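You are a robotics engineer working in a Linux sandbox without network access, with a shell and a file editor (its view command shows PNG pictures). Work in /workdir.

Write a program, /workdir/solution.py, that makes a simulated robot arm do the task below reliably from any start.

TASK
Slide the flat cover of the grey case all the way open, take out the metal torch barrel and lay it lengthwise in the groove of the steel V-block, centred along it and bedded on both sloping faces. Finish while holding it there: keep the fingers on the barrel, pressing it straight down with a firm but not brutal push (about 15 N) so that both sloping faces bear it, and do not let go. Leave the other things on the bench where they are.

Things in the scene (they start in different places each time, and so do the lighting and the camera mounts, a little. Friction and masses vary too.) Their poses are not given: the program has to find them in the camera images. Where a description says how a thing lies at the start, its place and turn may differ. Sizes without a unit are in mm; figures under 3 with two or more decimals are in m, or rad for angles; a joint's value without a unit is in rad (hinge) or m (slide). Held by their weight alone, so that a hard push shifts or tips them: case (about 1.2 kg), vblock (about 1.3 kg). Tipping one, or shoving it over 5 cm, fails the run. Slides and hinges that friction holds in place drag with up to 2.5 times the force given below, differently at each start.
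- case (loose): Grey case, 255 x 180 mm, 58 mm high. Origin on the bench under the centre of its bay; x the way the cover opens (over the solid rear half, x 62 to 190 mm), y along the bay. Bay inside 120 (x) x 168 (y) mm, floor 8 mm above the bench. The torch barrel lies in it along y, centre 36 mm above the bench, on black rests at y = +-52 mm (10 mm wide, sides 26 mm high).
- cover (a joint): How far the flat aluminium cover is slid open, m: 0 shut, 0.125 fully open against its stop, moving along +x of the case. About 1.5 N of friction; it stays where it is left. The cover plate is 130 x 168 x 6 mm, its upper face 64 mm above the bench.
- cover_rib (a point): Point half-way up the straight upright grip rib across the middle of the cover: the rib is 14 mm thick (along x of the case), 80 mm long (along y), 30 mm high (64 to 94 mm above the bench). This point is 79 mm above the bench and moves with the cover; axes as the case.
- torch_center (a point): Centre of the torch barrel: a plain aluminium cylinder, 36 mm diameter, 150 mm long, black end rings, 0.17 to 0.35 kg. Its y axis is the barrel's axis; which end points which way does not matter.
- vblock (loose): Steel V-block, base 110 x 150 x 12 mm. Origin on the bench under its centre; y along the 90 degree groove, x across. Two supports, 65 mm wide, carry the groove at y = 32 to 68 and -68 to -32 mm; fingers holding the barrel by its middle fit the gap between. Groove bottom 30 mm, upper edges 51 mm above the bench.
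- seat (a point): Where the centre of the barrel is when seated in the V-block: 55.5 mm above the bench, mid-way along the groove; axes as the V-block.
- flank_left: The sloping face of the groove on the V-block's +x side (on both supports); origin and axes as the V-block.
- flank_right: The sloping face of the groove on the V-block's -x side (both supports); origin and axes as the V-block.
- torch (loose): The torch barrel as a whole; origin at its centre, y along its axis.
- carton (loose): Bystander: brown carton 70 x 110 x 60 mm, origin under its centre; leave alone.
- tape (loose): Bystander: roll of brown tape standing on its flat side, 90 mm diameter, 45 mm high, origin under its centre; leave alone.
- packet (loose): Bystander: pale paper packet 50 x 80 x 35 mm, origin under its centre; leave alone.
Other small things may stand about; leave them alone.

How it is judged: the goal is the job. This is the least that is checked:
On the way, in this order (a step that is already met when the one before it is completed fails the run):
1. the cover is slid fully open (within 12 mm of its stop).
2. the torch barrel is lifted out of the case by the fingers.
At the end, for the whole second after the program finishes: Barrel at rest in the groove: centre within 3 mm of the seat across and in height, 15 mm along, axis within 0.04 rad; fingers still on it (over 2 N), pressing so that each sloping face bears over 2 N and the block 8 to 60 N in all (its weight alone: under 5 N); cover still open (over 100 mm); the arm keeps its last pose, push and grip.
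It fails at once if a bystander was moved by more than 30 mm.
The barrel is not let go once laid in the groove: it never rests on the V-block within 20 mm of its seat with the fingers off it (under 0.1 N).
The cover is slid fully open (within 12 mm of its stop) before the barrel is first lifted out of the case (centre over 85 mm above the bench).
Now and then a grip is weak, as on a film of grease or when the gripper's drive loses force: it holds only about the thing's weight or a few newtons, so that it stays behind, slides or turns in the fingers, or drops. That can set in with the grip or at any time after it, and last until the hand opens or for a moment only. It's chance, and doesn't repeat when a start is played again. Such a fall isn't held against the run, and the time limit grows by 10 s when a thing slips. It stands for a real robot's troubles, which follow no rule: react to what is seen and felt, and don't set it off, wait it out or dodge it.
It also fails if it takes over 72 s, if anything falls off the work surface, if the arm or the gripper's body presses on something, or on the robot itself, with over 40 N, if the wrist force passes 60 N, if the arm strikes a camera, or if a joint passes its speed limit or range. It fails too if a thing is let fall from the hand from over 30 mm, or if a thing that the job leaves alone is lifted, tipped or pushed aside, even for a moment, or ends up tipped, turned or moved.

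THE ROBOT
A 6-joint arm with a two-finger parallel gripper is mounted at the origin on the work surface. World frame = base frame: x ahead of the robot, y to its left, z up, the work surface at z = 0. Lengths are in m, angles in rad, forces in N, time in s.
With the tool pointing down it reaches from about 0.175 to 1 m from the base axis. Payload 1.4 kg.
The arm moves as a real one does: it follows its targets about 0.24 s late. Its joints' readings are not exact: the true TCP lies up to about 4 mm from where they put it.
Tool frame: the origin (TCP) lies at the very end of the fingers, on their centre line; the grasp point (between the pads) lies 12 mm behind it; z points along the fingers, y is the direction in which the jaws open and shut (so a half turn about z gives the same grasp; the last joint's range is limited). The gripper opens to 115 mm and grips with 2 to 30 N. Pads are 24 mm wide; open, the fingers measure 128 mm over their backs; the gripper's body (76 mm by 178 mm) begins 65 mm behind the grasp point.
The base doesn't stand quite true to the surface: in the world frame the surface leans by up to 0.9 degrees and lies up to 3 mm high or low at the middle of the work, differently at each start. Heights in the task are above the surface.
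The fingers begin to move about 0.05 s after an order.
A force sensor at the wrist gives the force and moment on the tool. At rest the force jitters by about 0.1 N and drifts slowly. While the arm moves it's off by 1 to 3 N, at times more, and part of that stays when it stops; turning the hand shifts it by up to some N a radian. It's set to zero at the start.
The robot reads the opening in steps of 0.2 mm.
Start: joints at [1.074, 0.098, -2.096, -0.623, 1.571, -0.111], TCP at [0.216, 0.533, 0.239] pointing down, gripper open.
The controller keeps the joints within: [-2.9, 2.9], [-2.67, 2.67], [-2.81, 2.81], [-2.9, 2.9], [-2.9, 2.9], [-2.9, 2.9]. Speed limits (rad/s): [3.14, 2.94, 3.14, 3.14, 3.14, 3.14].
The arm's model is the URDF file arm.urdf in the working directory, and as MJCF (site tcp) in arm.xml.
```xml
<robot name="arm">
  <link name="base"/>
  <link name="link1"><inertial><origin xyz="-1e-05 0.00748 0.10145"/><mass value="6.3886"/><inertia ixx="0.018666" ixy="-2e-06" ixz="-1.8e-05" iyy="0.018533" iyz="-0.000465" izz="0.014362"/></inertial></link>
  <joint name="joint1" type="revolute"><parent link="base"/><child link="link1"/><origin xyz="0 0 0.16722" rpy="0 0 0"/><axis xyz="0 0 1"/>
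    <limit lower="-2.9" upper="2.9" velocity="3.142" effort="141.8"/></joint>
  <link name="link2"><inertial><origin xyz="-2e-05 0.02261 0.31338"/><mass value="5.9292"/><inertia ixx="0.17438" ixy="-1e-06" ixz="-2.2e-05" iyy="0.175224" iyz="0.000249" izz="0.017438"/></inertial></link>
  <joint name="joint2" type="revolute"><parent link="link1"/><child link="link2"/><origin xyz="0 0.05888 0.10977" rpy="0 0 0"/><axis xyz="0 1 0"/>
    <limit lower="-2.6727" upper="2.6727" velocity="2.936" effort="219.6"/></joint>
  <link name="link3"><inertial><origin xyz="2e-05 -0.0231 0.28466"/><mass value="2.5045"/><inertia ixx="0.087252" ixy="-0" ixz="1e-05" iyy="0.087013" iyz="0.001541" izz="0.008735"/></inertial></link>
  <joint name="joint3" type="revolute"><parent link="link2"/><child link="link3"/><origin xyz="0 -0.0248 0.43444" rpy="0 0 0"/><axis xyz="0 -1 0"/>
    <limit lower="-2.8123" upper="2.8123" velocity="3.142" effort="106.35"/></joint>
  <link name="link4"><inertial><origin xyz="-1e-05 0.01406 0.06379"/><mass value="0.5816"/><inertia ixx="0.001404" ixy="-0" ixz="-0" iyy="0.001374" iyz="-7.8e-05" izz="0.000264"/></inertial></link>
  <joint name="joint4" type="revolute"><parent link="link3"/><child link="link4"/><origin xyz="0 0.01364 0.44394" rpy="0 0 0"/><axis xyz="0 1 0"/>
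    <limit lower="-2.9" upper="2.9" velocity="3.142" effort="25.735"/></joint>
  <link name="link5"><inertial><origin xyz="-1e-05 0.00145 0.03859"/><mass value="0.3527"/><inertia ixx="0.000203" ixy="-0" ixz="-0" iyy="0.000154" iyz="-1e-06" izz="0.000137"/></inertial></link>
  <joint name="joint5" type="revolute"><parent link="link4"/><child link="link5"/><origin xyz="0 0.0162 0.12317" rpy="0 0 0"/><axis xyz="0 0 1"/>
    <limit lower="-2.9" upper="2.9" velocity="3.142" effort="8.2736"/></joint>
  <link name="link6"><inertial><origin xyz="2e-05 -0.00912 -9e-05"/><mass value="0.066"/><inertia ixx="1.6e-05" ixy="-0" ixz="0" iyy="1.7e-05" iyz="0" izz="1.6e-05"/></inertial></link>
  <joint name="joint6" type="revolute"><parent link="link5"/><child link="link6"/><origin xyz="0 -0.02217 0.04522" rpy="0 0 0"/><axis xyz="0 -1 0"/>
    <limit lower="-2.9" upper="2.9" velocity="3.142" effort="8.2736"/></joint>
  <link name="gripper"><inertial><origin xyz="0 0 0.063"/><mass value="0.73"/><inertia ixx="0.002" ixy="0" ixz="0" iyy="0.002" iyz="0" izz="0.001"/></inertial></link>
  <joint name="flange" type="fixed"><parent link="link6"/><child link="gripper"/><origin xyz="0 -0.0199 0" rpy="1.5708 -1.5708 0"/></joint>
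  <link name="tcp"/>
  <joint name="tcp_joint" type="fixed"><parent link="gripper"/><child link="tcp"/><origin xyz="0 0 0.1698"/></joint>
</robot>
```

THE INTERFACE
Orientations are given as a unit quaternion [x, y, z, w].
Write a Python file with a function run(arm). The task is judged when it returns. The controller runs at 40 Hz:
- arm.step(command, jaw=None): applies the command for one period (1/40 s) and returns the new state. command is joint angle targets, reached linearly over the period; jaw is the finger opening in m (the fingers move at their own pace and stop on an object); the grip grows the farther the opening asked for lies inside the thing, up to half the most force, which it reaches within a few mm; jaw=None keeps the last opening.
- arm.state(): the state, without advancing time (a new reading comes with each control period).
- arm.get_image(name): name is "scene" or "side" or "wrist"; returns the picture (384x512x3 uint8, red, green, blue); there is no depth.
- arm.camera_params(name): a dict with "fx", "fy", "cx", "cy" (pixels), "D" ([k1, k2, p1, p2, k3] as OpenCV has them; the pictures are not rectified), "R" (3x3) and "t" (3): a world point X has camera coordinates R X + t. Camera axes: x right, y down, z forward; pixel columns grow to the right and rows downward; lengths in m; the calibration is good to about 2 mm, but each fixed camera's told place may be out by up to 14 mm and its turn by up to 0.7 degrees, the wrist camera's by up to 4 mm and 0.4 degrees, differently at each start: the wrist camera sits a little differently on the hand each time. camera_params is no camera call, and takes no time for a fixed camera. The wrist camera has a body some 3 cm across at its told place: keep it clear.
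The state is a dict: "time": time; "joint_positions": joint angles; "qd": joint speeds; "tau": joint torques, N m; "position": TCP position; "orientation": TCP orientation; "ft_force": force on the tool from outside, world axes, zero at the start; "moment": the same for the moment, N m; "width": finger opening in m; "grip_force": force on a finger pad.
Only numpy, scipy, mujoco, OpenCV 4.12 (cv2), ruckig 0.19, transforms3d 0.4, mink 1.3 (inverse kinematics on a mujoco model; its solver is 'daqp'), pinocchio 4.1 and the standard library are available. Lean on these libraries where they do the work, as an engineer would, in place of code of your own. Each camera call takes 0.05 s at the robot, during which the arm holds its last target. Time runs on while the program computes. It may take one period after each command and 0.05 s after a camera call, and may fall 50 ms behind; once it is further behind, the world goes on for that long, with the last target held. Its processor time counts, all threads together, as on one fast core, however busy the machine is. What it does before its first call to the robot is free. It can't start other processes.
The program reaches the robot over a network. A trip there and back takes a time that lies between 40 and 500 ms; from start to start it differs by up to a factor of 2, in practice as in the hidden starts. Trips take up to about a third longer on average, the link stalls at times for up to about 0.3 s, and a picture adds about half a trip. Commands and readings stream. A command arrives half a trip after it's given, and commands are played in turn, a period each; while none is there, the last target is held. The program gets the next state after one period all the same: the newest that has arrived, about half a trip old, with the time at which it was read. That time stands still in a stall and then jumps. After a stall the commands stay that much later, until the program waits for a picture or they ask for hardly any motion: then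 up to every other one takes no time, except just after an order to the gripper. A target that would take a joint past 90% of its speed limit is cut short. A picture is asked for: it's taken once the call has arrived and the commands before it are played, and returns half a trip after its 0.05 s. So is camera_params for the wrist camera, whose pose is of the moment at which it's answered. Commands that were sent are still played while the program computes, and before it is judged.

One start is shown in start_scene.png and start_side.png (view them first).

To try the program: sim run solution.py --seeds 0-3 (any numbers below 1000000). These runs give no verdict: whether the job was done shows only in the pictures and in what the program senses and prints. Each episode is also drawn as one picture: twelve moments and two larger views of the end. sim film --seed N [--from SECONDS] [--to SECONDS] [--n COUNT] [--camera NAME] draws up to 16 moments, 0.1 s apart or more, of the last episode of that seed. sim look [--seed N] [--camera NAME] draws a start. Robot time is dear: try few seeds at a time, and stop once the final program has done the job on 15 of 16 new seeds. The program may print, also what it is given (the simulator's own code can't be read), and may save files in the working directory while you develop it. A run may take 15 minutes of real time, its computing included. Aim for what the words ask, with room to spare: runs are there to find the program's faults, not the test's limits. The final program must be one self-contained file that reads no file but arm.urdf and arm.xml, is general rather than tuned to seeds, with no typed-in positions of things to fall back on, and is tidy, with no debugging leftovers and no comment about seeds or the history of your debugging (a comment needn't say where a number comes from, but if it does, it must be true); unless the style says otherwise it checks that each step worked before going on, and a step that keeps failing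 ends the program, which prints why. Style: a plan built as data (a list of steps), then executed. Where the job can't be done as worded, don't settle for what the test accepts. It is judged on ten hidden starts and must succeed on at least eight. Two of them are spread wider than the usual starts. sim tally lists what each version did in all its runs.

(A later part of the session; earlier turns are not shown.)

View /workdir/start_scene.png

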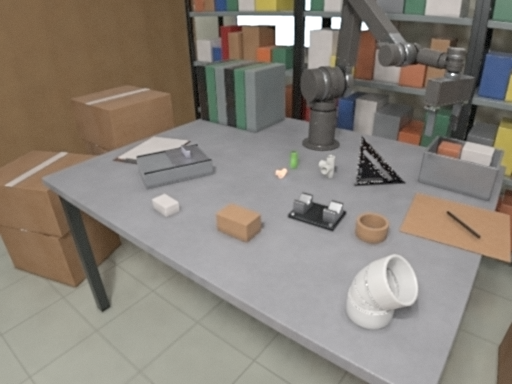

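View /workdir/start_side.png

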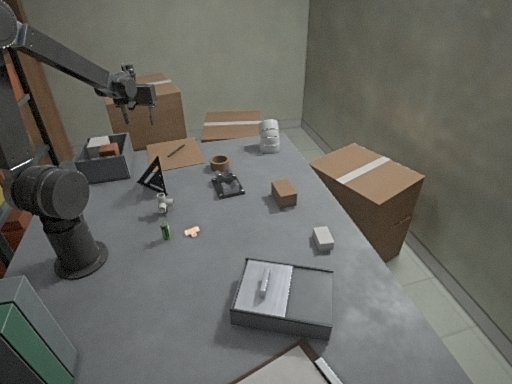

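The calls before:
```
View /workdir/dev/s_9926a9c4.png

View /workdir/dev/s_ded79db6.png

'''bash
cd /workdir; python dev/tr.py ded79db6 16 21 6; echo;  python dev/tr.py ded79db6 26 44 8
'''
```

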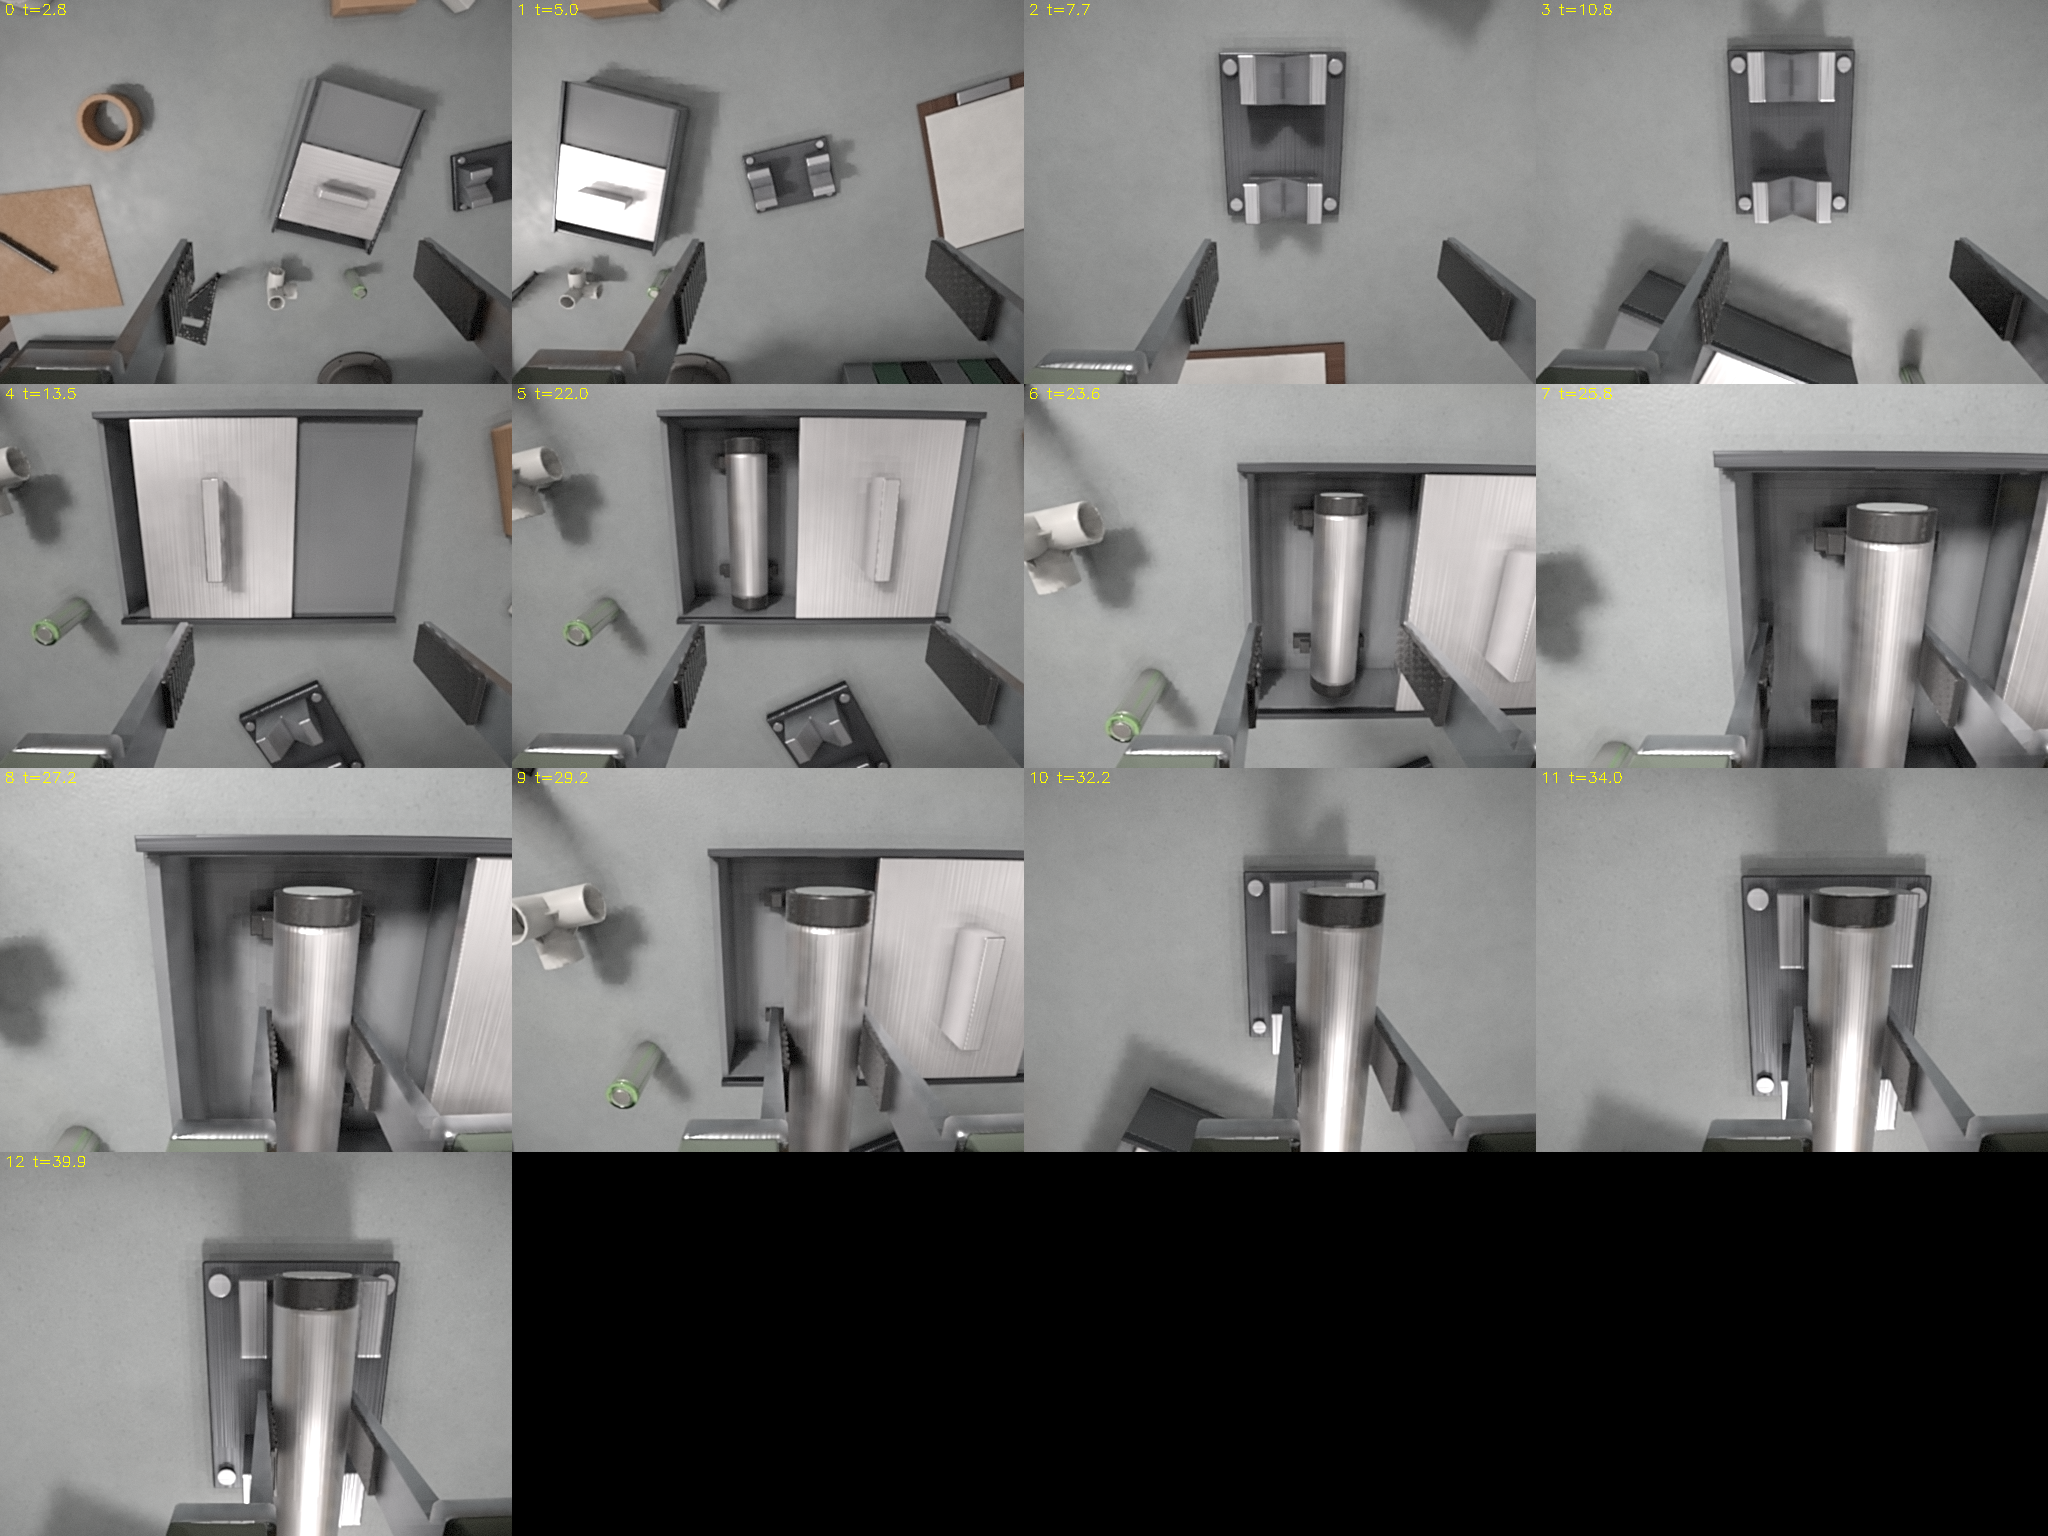

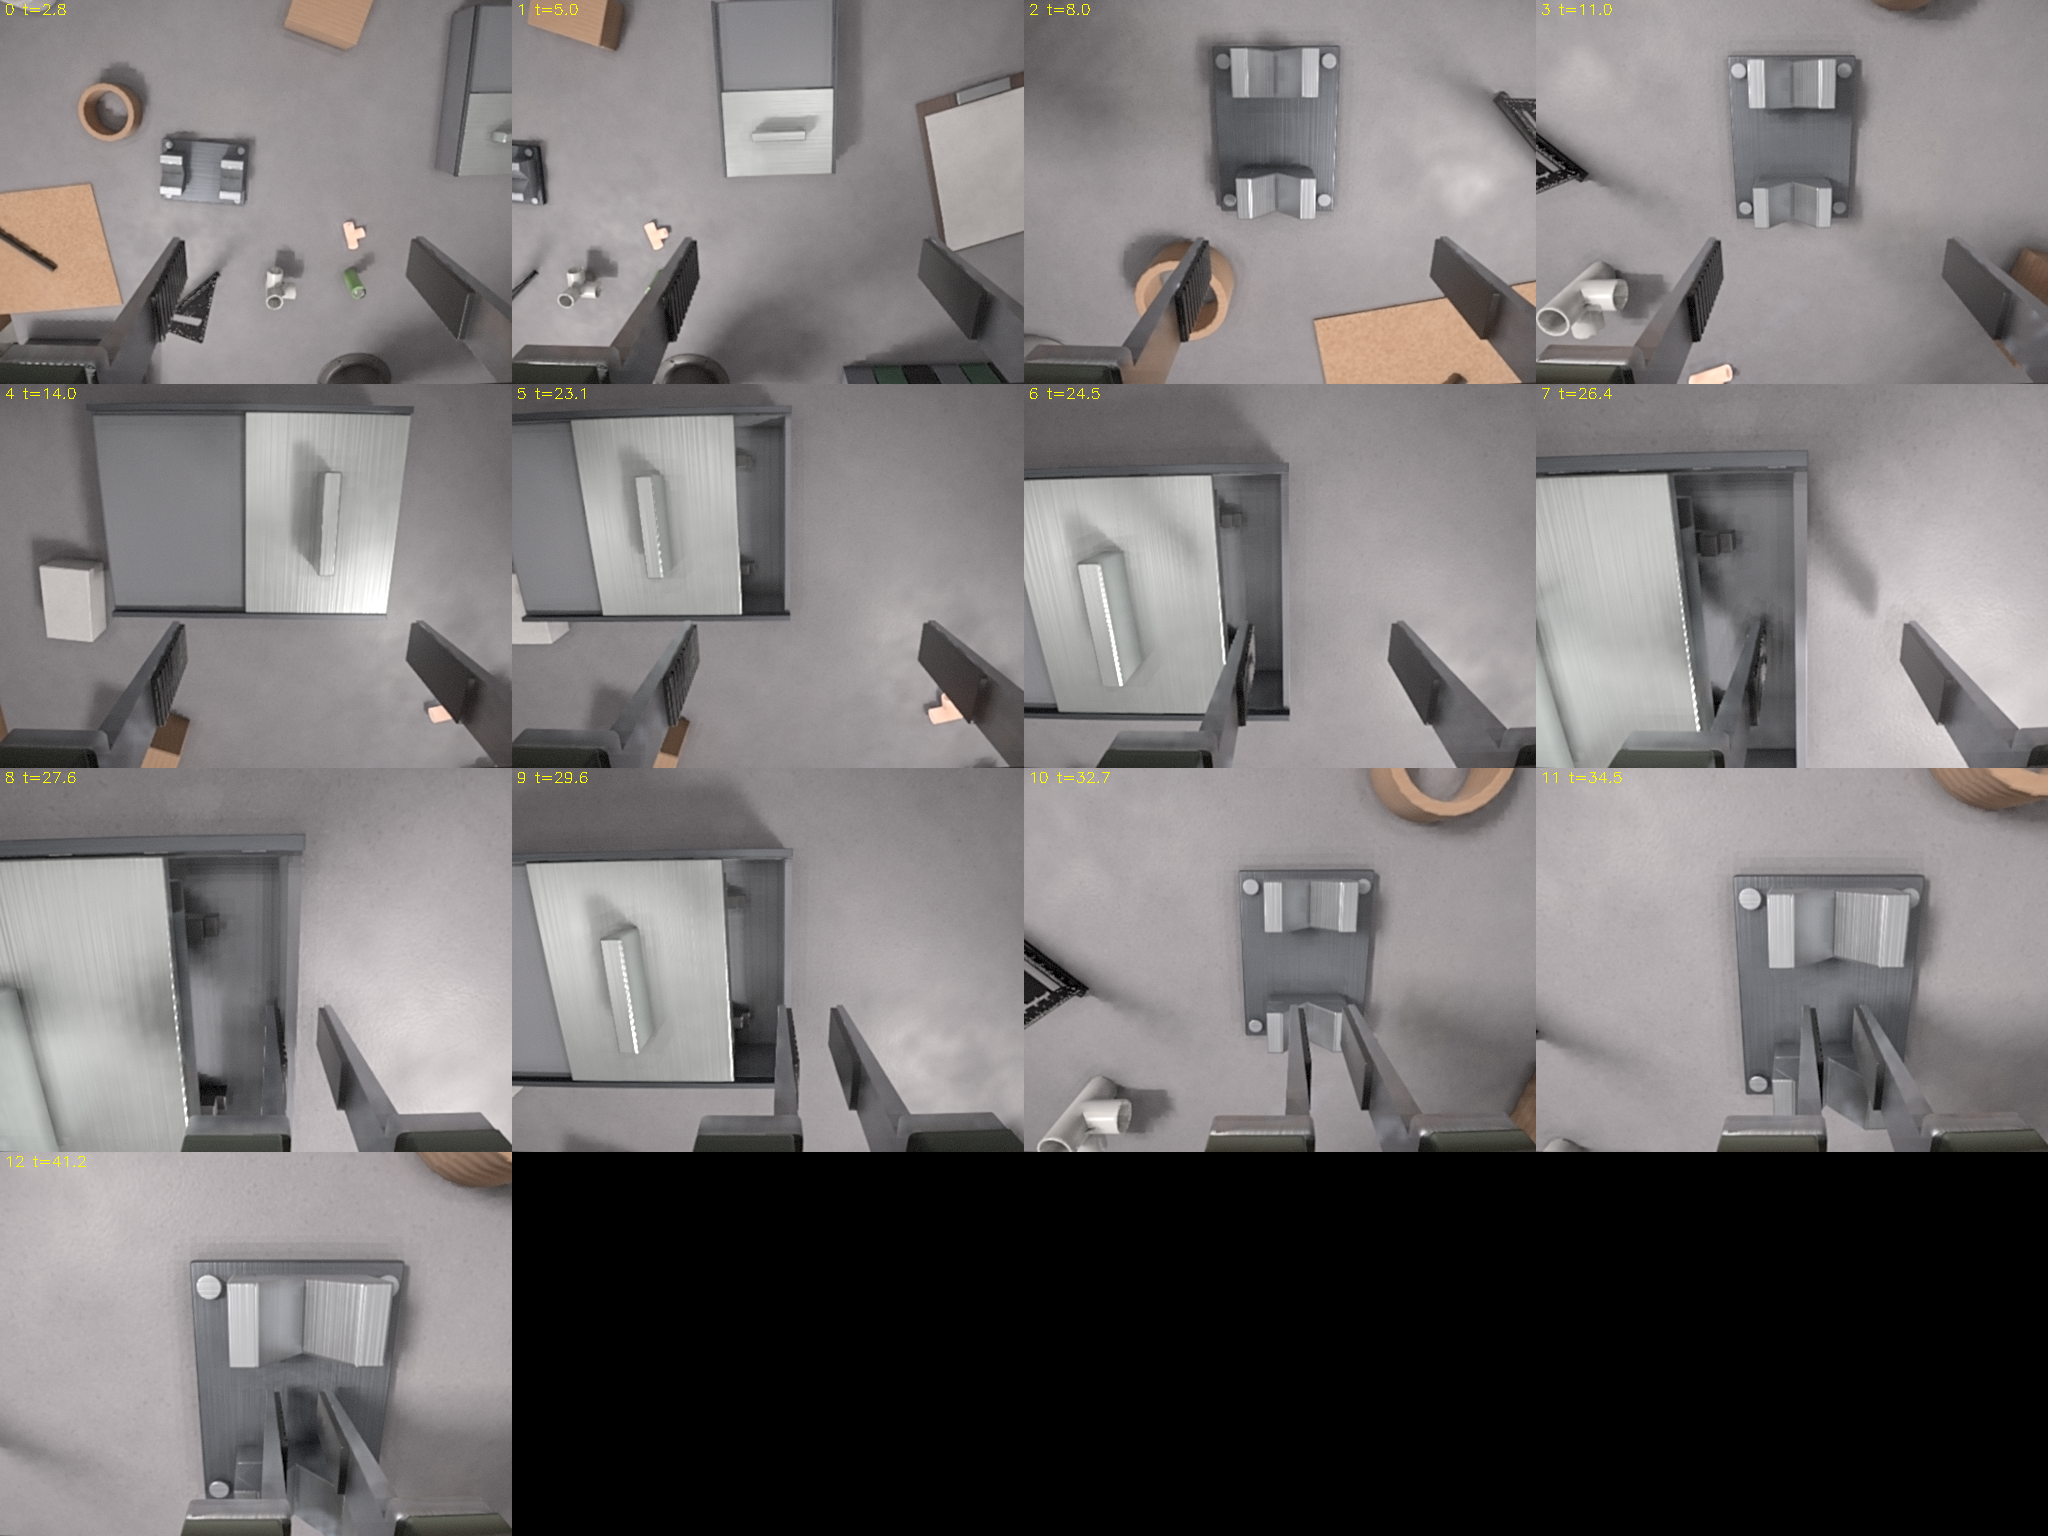

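```text
16.00 cmd [-0.05 -0.12 67.98] pos [  0.00   0.00  68.44] F [-0.56 -0.86 -0.01] M [-0.00 -0.02 -0.02] w 38.2 g 0.0
16.14 cmd [-0.05 -0.12 67.98] pos [-0.03 -0.07 68.17] F [-0.58 -0.83  0.10] M [-0.01 -0.03 -0.02] w 22.3 g 0.0
16.29 cmd [-0.05  0.08 67.98] pos [-0.04 -0.09 68.07] F [-0.60 -0.76  0.12] M [-0.00 -0.02 -0.01] w 20.1 g 0.0
16.45 cmd [-0.04  7.23 67.98] pos [-0.05 -0.11 67.99] F [-0.62 -0.98  0.01] M [-0.01 -0.02 -0.01] w 19.9 g 0.0
16.59 cmd [-0.02 16.24 67.98] pos [  0.28   1.12  67.64] F [-1.23 -2.47  1.20] M [-0.34  0.06 -0.03] w 19.9 g 0.0
16.74 cmd [  0.00  25.25  67.98] pos [  0.55   7.63  67.64] F [-0.59 -3.95  0.86] M [-0.66 -0.07 -0.04] w 19.9 g 1.7
16.90 cmd [  0.03  34.25  67.98] pos [  0.61  16.54  67.55] F [ 0.66 -4.02  0.35] M [-0.65 -0.24 -0.03] w 20.1 g 1.8
17.04 cmd [  0.05  43.26  67.98] pos [  0.40  24.88  67.47] F [-0.19 -4.05 -0.85] M [-0.62 -0.13 -0.03] w 20.1 g 1.7
17.20 cmd [  0.07  52.27  67.98] pos [-0.11 34.33 67.39] F [-0.36 -3.86 -2.38] M [-0.59 -0.04 -0.04] w 20.1 g 1.7
17.34 cmd [  0.09  61.28  67.98] pos [-0.28 42.78 67.32] F [-0.29 -3.62 -3.29] M [-0.53 -0.01 -0.04] w 19.9 g 1.6
17.50 cmd [  0.11  70.28  67.98] pos [-0.17 52.52 67.55] F [-0.89 -3.47 -2.92] M [-0.51 -0.01 -0.02] w 19.9 g 1.4
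17.64 cmd [  0.13  79.29  67.98] pos [-0.02 61.21 67.82] F [-0.99 -3.56 -3.10] M [-0.51 -0.02 -0.02] w 19.9 g 1.4
17.80 cmd [  0.15  88.30  67.98] pos [  0.03  70.64  67.79] F [-0.78 -3.34 -3.15] M [-0.55 -0.04 -0.01] w 19.9 g 1.6
17.94 cmd [  0.17  97.30  67.98] pos [  0.08  79.06  67.71] F [-0.85 -3.65 -2.95] M [-0.57 -0.04  0.01] w 19.9 g 1.6
18.09 cmd [   0.19  106.31   67.98] pos [  0.17  88.26  67.92] F [-0.47 -3.50 -2.99] M [-0.56 -0.05  0.02] w 19.9 g 1.6
18.24 cmd [   0.21  115.32   67.98] pos [  0.16  97.20  67.86] F [-0.77 -3.43 -3.16] M [-0.57 -0.05  0.02] w 19.9 g 1.6
18.40 cmd [   0.23  123.97   67.98] pos [   0.20  106.75   67.88] F [-0.65 -3.80 -2.95] M [-0.56 -0.04  0.02] w 19.9 g 1.6
18.54 cmd [   0.23  125.56   67.98] pos [   0.26  115.26   67.95] F [-0.60 -3.54 -2.89] M [-0.52 -0.04  0.02] w 19.9 g 1.6
18.69 cmd [   0.24  126.76   67.98] pos [   0.36  122.16   68.08] F [-0.37 -3.51 -2.41] M [-0.54 -0.06  0.02] w 19.9 g 1.5
18.84 cmd [   0.24  127.96   67.98] pos [   0.28  124.67   68.03] F [-0.27 -3.73 -2.49] M [-0.57 -0.07  0.02] w 19.9 g 1.6
18.99 cmd [   0.24  129.16   67.98] pos [   0.25  126.22   68.01] F [-0.36 -3.84 -2.77] M [-0.57 -0.05  0.02] w 19.9 g 1.6
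19.14 cmd [   0.24  130.37   67.98] pos [   0.24  127.73   68.00] F [-0.43 -3.77 -2.57] M [-0.57 -0.03  0.02] w 19.9 g 1.6
19.30 cmd [   0.25  131.57   67.98] pos [   0.22  129.13   67.98] F [-0.62 -3.57 -2.76] M [-0.57 -0.01  0.02] w 19.9 g 1.6
19.45 cmd [   0.25  132.77   67.98] pos [   0.21  130.38   67.97] F [-0.64 -3.70 -2.69] M [-0.57  0.01  0.01] w 19.9 g 1.6
19.60 cmd [   0.25  133.97   67.98] pos [   0.20  131.60   67.96] F [-0.89 -4.03 -2.56] M [-0.57  0.03  0.01] w 19.9 g 1.6
19.74 cmd [   0.25  134.39   67.98] pos [   0.19  132.74   67.94] F [-0.90 -3.86 -2.78] M [-0.57  0.06  0.01] w 19.9 g 1.6
19.89 cmd [   0.25  134.39   67.98] pos [   0.18  133.78   67.93] F [-1.15 -3.83 -2.77] M [-0.56  0.07  0.01] w 19.9 g 1.6
20.04 cmd [   0.25  134.39   67.98] pos [   0.18  134.17   67.93] F [-1.19 -3.93 -2.82] M [-0.56  0.08  0.01] w 19.9 g 1.6
20.20 cmd [   0.25  134.39   67.98] pos [   0.18  134.26   67.93] F [-1.34 -3.89 -2.94] M [-0.56  0.10  0.01] w 19.9 g 1.6
20.35 cmd [   0.25  134.18   67.98] pos [   0.19  134.31   67.93] F [-1.35 -3.82 -3.05] M [-0.56  0.11  0.01] w 19.9 g 1.6
20.50 cmd [   0.24  128.30   67.98] pos [   0.18  134.33   67.93] F [-0.76 -2.61 -2.11] M [-0.34  0.03  0.00] w 19.9 g 1.6
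20.65 cmd [   0.24  127.39   67.98] pos [   0.06  134.09   68.49] F [-0.43 -0.50  0.16] M [ 0.00 -0.02 -0.01] w 19.9 g 0.0
20.80 cmd [   0.24  127.39   67.98] pos [ -0.38 130.24  68.53] F [-0.36 -0.61 -0.12] M [-0.01 -0.02 -0.01] w 27.5 g 0.0

26.00 cmd [-0.09 -0.12 23.79] pos [  0.00   0.00  25.36] F [-0.53 -0.32  0.09] M [-0.00 -0.02 -0.01] w 70.1 g 0.0
26.19 cmd [-0.09 -0.12 23.79] pos [  0.07   0.16  24.82] F [-0.60 -0.41 -0.02] M [-0.01 -0.02 -0.01] w 70.1 g 0.0
26.56 cmd [-0.09 -0.12 23.79] pos [-0.06 -0.10 23.91] F [-0.24  1.13 -0.89] M [ 0.28 -0.07  0.00] w 64.6 g 0.0
26.75 cmd [-0.09 -0.12 23.79] pos [-0.35  0.33 24.00] F [-1.01  2.55 -1.66] M [ 0.46  0.08  0.01] w 35.9 g 1.7
26.96 cmd [-0.09 -0.12 23.79] pos [  0.05   0.42  24.07] F [-0.65  2.73 -1.79] M [ 0.51  0.02  0.02] w 20.3 g 1.6
27.15 cmd [-0.09 -0.12 23.79] pos [  0.06   0.41  24.07] F [-0.96  2.70 -1.69] M [ 0.51  0.09  0.02] w 20.1 g 1.7
27.36 cmd [-0.09 -0.12 23.79] pos [  0.07   0.39  24.07] F [-1.46  2.62 -0.97] M [ 0.51  0.16  0.02] w 19.9 g 1.6
27.72 cmd [-0.09 -0.12 29.00] pos [  0.10   0.37  24.06] F [-1.24  2.72 -1.08] M [ 0.53  0.10  0.02] w 19.9 g 1.5
27.93 cmd [-0.09 -0.12 48.79] pos [-0.17 -0.64 25.14] F [-0.71  1.32 -1.85] M [ 0.27 -0.02  0.01] w 19.9 g 1.4
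28.12 cmd [-0.09 -0.12 68.79] pos [ 0.04 -0.35 39.95] F [-0.76 -0.29  0.04] M [-0.00 -0.02 -0.01] w 19.9 g 0.0
28.32 cmd [-0.09 -0.12 88.79] pos [  0.31   0.30  60.89] F [-0.32  0.01  0.07] M [-0.01 -0.02 -0.01] w 19.9 g 0.0
28.52 cmd [ -0.09  -0.12 108.79] pos [ 0.01 -0.11 79.61] F [-0.26 -0.46  0.07] M [ 0.00 -0.02 -0.01] w 19.9 g 0.0
28.73 cmd [ -0.09  -0.12 128.22] pos [-0.27 -0.57 97.09] F [-0.70 -0.35  0.43] M [-0.00 -0.02 -0.01] w 19.9 g 0.0
28.92 cmd [ -0.09  -0.12 131.79] pos [   0.03    0.04  116.18] F [-0.72 -0.25  0.36] M [-0.00 -0.02 -0.01] w 19.9 g 0.0
29.12 cmd [ -0.09  -0.12 131.79] pos [   0.20    0.40  129.13] F [-0.80 -0.43 -0.05] M [-0.00 -0.02 -0.01] w 19.9 g 0.0
29.32 cmd [ -0.09  -0.12 131.79] pos [ -0.21  -0.40 130.15] F [-0.73 -0.48  0.01] M [-0.00 -0.02 -0.01] w 19.9 g 0.0
29.68 cmd [ -0.82  -0.78 131.80] pos [ -0.10  -0.20 131.51] F [-0.66 -0.37  0.04] M [-0.00 -0.02 -0.01] w 19.9 g 0.0
29.88 cmd [-28.34  -6.52 131.81] pos [ -0.17  -0.24 132.02] F [-0.09  0.03  0.12] M [ 0.00 -0.06 -0.01] w 19.9 g 0.0
30.07 cmd [-78.34 -11.44 131.82] pos [-15.42  -4.06 131.77] F [-0.40 -0.60  0.20] M [-0.00 -0.05 -0.01] w 19.9 g 0.0
30.27 cmd [-128.59  -16.35  131.84] pos [-55.15  -8.57 131.93] F [-0.37  0.45  0.04] M [ 0.00 -0.03 -0.00] w 19.9 g 0.0
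30.48 cmd [-178.84  -21.27  131.85] pos [-105.31  -13.30  132.14] F [-0.01  0.09  0.49] M [ 0.00 -0.02 -0.00] w 19.9 g 0.0
30.68 cmd [-229.10  -26.18  131.87] pos [-155.13  -18.06  132.20] F [ 0.21 -1.60  0.32] M [ 0.01 -0.02 -0.01] w 19.9 g 0.0
30.88 cmd [-279.35  -31.09  131.88] pos [-203.14  -22.69  132.23] F [ 0.40 -0.31 -0.30] M [ 0.01 -0.02 -0.00] w 19.9 g 0.0
31.08 cmd [-329.60  -36.01  131.89] pos [-255.37  -27.75  132.25] F [-0.19  0.02 -0.19] M [ 0.01 -0.01 -0.00] w 19.9 g 0.0
31.27 cmd [-379.85  -40.92  131.91] pos [-303.39  -32.89  132.55] F [-0.09 -0.35  1.37] M [ 0.01 -0.00 -0.00] w 19.9 g 0.0
31.48 cmd [-430.10  -45.83  131.92] pos [-353.53  -37.44  133.17] F [-0.13  0.34 -0.49] M [ 0.01 -0.01 -0.00] w 19.9 g 0.0
31.68 cmd [-480.23  -50.75  131.94] pos [-403.65  -42.34  133.13] F [ 0.54 -0.30  0.27] M [ 0.00 -0.00 -0.00] w 19.9 g 0.0
31.88 cmd [-510.14  -56.47  131.95] pos [-453.59  -47.18  133.19] F [-0.35 -0.14 -0.10] M [ 0.01  0.03  0.00] w 19.9 g 0.0
32.08 cmd [-511.27  -57.44  131.96] pos [-493.15  -52.53  133.09] F [-0.31 -0.09 -0.24] M [-0.00  0.03 -0.00] w 19.9 g 0.0
32.27 cmd [-511.27  -57.44  131.96] pos [-507.00  -56.51  132.71] F [-0.37  0.09  0.22] M [-0.00  0.01  0.00] w 19.9 g 0.0
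32.48 cmd [-511.27  -57.44  131.96] pos [-509.86  -57.09  132.32] F [-0.12 -0.00  0.33] M [ 0.00  0.01 -0.00] w 19.9 g 0.0
32.82 cmd [-511.27  -57.44  128.75] pos [-511.02  -57.37  131.99] F [-0.12 -0.03  0.57] M [ 0.00  0.01  0.00] w 19.9 g 0.0
33.03 cmd [-511.27  -57.44  109.46] pos [-511.47  -56.90  130.40] F [-0.11 -0.12  0.63] M [ 0.00  0.00 -0.00] w 19.9 g 0.0
33.23 cmd [-511.27  -57.44   89.46] pos [-511.55  -56.80  117.80] F [ 0.20  0.20  0.53] M [ 0.00  0.00 -0.00] w 19.9 g 0.0
33.43 cmd [-511.27  -57.44   69.46] pos [-511.23  -57.52   97.40] F [-0.51 -0.21  0.28] M [-0.00  0.00  0.00] w 19.9 g 0.0
33.62 cmd [-511.27  -57.44   52.66] pos [-511.33  -57.30   79.02] F [-0.62  0.37  0.24] M [ 0.00  0.01 -0.00] w 19.9 g 0.0
33.83 cmd [-511.27  -57.44   51.96] pos [-511.16  -57.68   60.48] F [ 0.05  0.27 -0.03] M [ 0.01  0.01 -0.00] w 19.9 g 0.0
34.02 cmd [-511.27  -57.44   51.96] pos [-511.16  -57.67   53.73] F [ 0.04  0.30  0.15] M [-0.00  0.00 -0.01] w 19.9 g 0.0
34.23 cmd [-511.27  -57.44   51.96] pos [-511.37  -57.19   53.17] F [ 0.01  0.19  0.38] M [-0.00  0.01 -0.00] w 19.9 g 0.0
34.58 cmd [-511.27  -57.44   51.54] pos [-511.26  -57.42   52.12] F [ 0.02  0.12  0.49] M [ 0.00  0.01 -0.00] w 19.9 g 0.0
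34.77 cmd [-511.27  -57.44   50.74] pos [-511.25  -57.44   51.80] F [ 0.11  0.24  0.33] M [ 0.00  0.00 -0.00] w 19.9 g 0.0
34.98 cmd [-511.27  -57.44   49.94] pos [-511.22  -57.51   51.01] F [ 0.03  0.19  0.44] M [ 0.00  0.00 -0.00] w 19.9 g 0.0
35.17 cmd [-511.27  -57.44   49.14] pos [-511.20  -57.56   50.22] F [-0.11  0.15  0.41] M [ 0.01  0.00 -0.00] w 19.9 g 0.0
35.38 cmd [-511.27  -57.44   48.34] pos [-511.18  -57.59   49.42] F [-0.11  0.13  0.45] M [ 0.00  0.01 -0.00] w 19.9 g 0.0
35.58 cmd [-511.27  -57.44   47.54] pos [-511.17  -57.63   48.60] F [-0.08  0.05  0.40] M [ 0.00  0.00  0.00] w 19.9 g 0.0
35.77 cmd [-511.27  -57.44   46.74] pos [-511.23  -57.50   47.89] F [-0.26 -0.01  0.51] M [ 0.00  0.01  0.00] w 19.9 g 0.0
35.98 cmd [-511.27  -57.44   45.94] pos [-511.25  -57.45   47.12] F [-0.14 -0.00  0.41] M [ 0.00  0.01 -0.00] w 19.9 g 0.0
36.17 cmd [-511.27  -57.44   45.14] pos [-511.25  -57.44   46.33] F [-0.18 -0.06  0.38] M [ 0.00  0.01 -0.00] w 19.9 g 0.0
36.38 cmd [-511.27  -57.44   44.34] pos [-511.25  -57.43   45.53] F [-0.09  0.07  0.35] M [-0.00  0.01 -0.00] w 19.9 g 0.0
36.58 cmd [-511.27  -57.44   43.54] pos [-511.26  -57.43   44.74] F [-0.06  0.12  0.34] M [ 0.00  0.00 -0.00] w 19.9 g 0.0
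36.78 cmd [-511.27  -57.44   42.74] pos [-511.26  -57.43   43.90] F [ 0.03  0.08  0.25] M [ 0.00  0.00 -0.00] w 19.9 g 0.0
36.98 cmd [-511.27  -57.44   41.94] pos [-511.26  -57.43   43.14] F [ 0.07  0.15  0.45] M [ 0.00  0.00  0.00] w 19.9 g 0.0
37.17 cmd [-511.27  -57.44   41.14] pos [-511.26  -57.43   42.34] F [-0.09  0.23  0.35] M [ 0.00  0.01 -0.00] w 19.9 g 0.0
37.38 cmd [-511.27  -57.44   40.34] pos [-511.26  -57.43   41.50] F [-0.16  0.36  0.34] M [ 0.00  0.00 -0.01] w 19.9 g 0.0
37.58 cmd [-511.27  -57.44   39.54] pos [-511.26  -57.43   40.74] F [-0.18  0.33  0.23] M [ 0.00  0.00 -0.01] w 19.9 g 0.0
37.77 cmd [-511.27  -57.44   38.74] pos [-511.26  -57.43   39.94] F [-0.21  0.24  0.31] M [ 0.00  0.00 -0.00] w 19.9 g 0.0
37.98 cmd [-511.27  -57.44   37.94] pos [-511.26  -57.43   39.14] F [-0.31  0.21  0.26] M [ 0.00  0.00 -0.00] w 19.9 g 0.0
38.18 cmd [-511.27  -57.44   37.14] pos [-511.26  -57.43   38.30] F [-0.16  0.55  0.25] M [ 0.00  0.00 -0.01] w 19.9 g 0.0
38.38 cmd [-511.27  -57.44   36.34] pos [-511.26  -57.43   37.54] F [-0.06  0.50  0.31] M [ 0.00  0.00 -0.01] w 19.9 g 0.0
38.58 cmd [-511.27  -57.44   35.54] pos [-511.26  -57.43   36.71] F [-0.18  0.41  0.34] M [ 0.00  0.01 -0.00] w 19.9 g 0.0
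38.77 cmd [-511.27  -57.44   34.74] pos [-511.26  -57.43   35.94] F [-0.13  0.43  0.38] M [ 0.01  0.01 -0.00] w 19.9 g 0.0
38.98 cmd [-511.27  -57.44   33.94] pos [-511.26  -57.43   35.14] F [-0.27  0.25  0.44] M [ 0.01  0.01 -0.00] w 19.9 g 0.0
39.17 cmd [-511.27  -57.44   33.14] pos [-511.27  -57.43   34.34] F [-0.37  0.23  0.44] M [ 0.00  0.01 -0.01] w 19.9 g 0.0
39.38 cmd [-511.27  -57.44   32.34] pos [-511.27  -57.43   33.54] F [-0.31  0.16  0.41] M [ 0.01  0.01 -0.00] w 19.9 g 0.0
39.58 cmd [-511.27  -57.44   31.96] pos [-511.27  -57.43   32.74] F [-0.30  0.22  0.42] M [ 0.00  0.01 -0.00] w 19.9 g 0.0
39.77 cmd [-511.27  -57.44   31.96] pos [-511.25  -57.46   32.11] F [-0.31  0.16  0.33] M [ 0.00 -0.00 -0.00] w 19.9 g 0.0
39.98 cmd [-511.27  -57.44   31.96] pos [-511.27  -57.42   32.02] F [-0.25  0.09  0.35] M [ 0.00  0.01 -0.00] w 19.9 g 0.0
40.18 cmd [-511.27  -57.44   31.96] pos [-511.27  -57.42   32.00] F [-0.23  0.07  0.34] M [ 0.00  0.00  0.00] w 19.9 g 0.0
40.38 cmd [-511.27  -57.44   31.96] pos [-511.27  -57.43   31.97] F [-0.27  0.06  0.37] M [ 0.00  0.00  0.00] w 19.9 g 0.0
40.58 cmd [-511.27  -57.44   31.96] pos [-511.27  -57.43   31.96] F [-0.28  0.03  0.36] M [ 0.00  0.00 -0.00] w 19.9 g 0.0
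40.78 cmd [-511.27  -57.44   31.96] pos [-511.27  -57.43   31.96] F [-0.26  0.03  0.37] M [-0.00  0.01  0.00] w 19.9 g 0.0
40.98 cmd [-511.27  -57.44   31.96] pos [-511.27  -57.43   31.96] F [-0.30  0.11  0.37] M [ 0.00  0.01  0.00] w 19.9 g 0.0
41.34 cmd [-511.40  -58.42   31.96] pos [-511.27  -57.43   31.96] F [-0.26 -0.01  0.51] M [ 0.00  0.01 -0.00] w 19.9 g 0.0
41.54 cmd [-511.40  -58.43   31.96] pos [-511.59  -57.48   32.06] F [-0.34 -0.02  0.38] M [ 0.00  0.01  0.00] w 19.9 g 0.0
41.73 cmd [-511.40  -58.43   31.96] pos [-511.46  -58.21   31.67] F [-0.11 -0.01  0.56] M [ 0.00  0.00  0.00] w 19.9 g 0.0
41.94 cmd [-511.40  -58.43   31.96] pos [-511.35  -58.51   31.49] F [-0.14  0.09  0.52] M [ 0.00  0.01  0.00] w 19.9 g 0.0
42.14 cmd [-511.40  -58.43   31.96] pos [-511.36  -58.49   31.69] F [-0.04  0.05  0.57] M [ 0.00  0.01 -0.00] w 19.9 g 0.0
42.33 cmd [-511.40  -58.43   31.96] pos [-511.39  -58.42   31.92] F [-0.13  0.09  0.52] M [ 0.00  0.01 -0.00] w 19.9 g 0.0
42.53 cmd [-511.21  -57.00   31.96] pos [-511.39  -58.43   31.94] F [-0.08  0.03  0.49] M [ 0.00  0.01  0.00] w 19.9 g 0.0
42.74 cmd [-511.14  -56.44   31.96] pos [-511.48  -58.23   32.06] F [ 0.06 -0.03  0.25] M [ 0.00  0.00  0.00] w 19.9 g 0.0
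42.94 cmd [-511.14  -56.44   31.96] pos [-511.88  -56.73   32.83] F [ 0.01 -0.07  0.27] M [ 0.00  0.00 -0.00] w 19.9 g 0.0
43.13 cmd [-511.14  -56.44   31.96] pos [-511.38  -56.60   32.22] F [-0.23 -0.08  0.28] M [-0.00  0.01  0.00] w 19.9 g 0.0
43.33 cmd [-511.14  -56.44   31.96] pos [-511.18  -56.49   32.00] F [-0.27 -0.04  0.29] M [-0.00  0.00  0.00] w 19.9 g 0.0
43.53 cmd [-511.14  -56.44   31.96] pos [-511.14  -56.44   31.98] F [-0.23  0.00  0.27] M [ 0.00  0.00  0.00] w 19.9 g 0.0
43.73 cmd [-511.23  -57.13   31.96] pos [-511.14  -56.44   31.96] F [-0.24  0.08  0.19] M [-0.00  0.00  0.00] w 19.9 g 0.0
```

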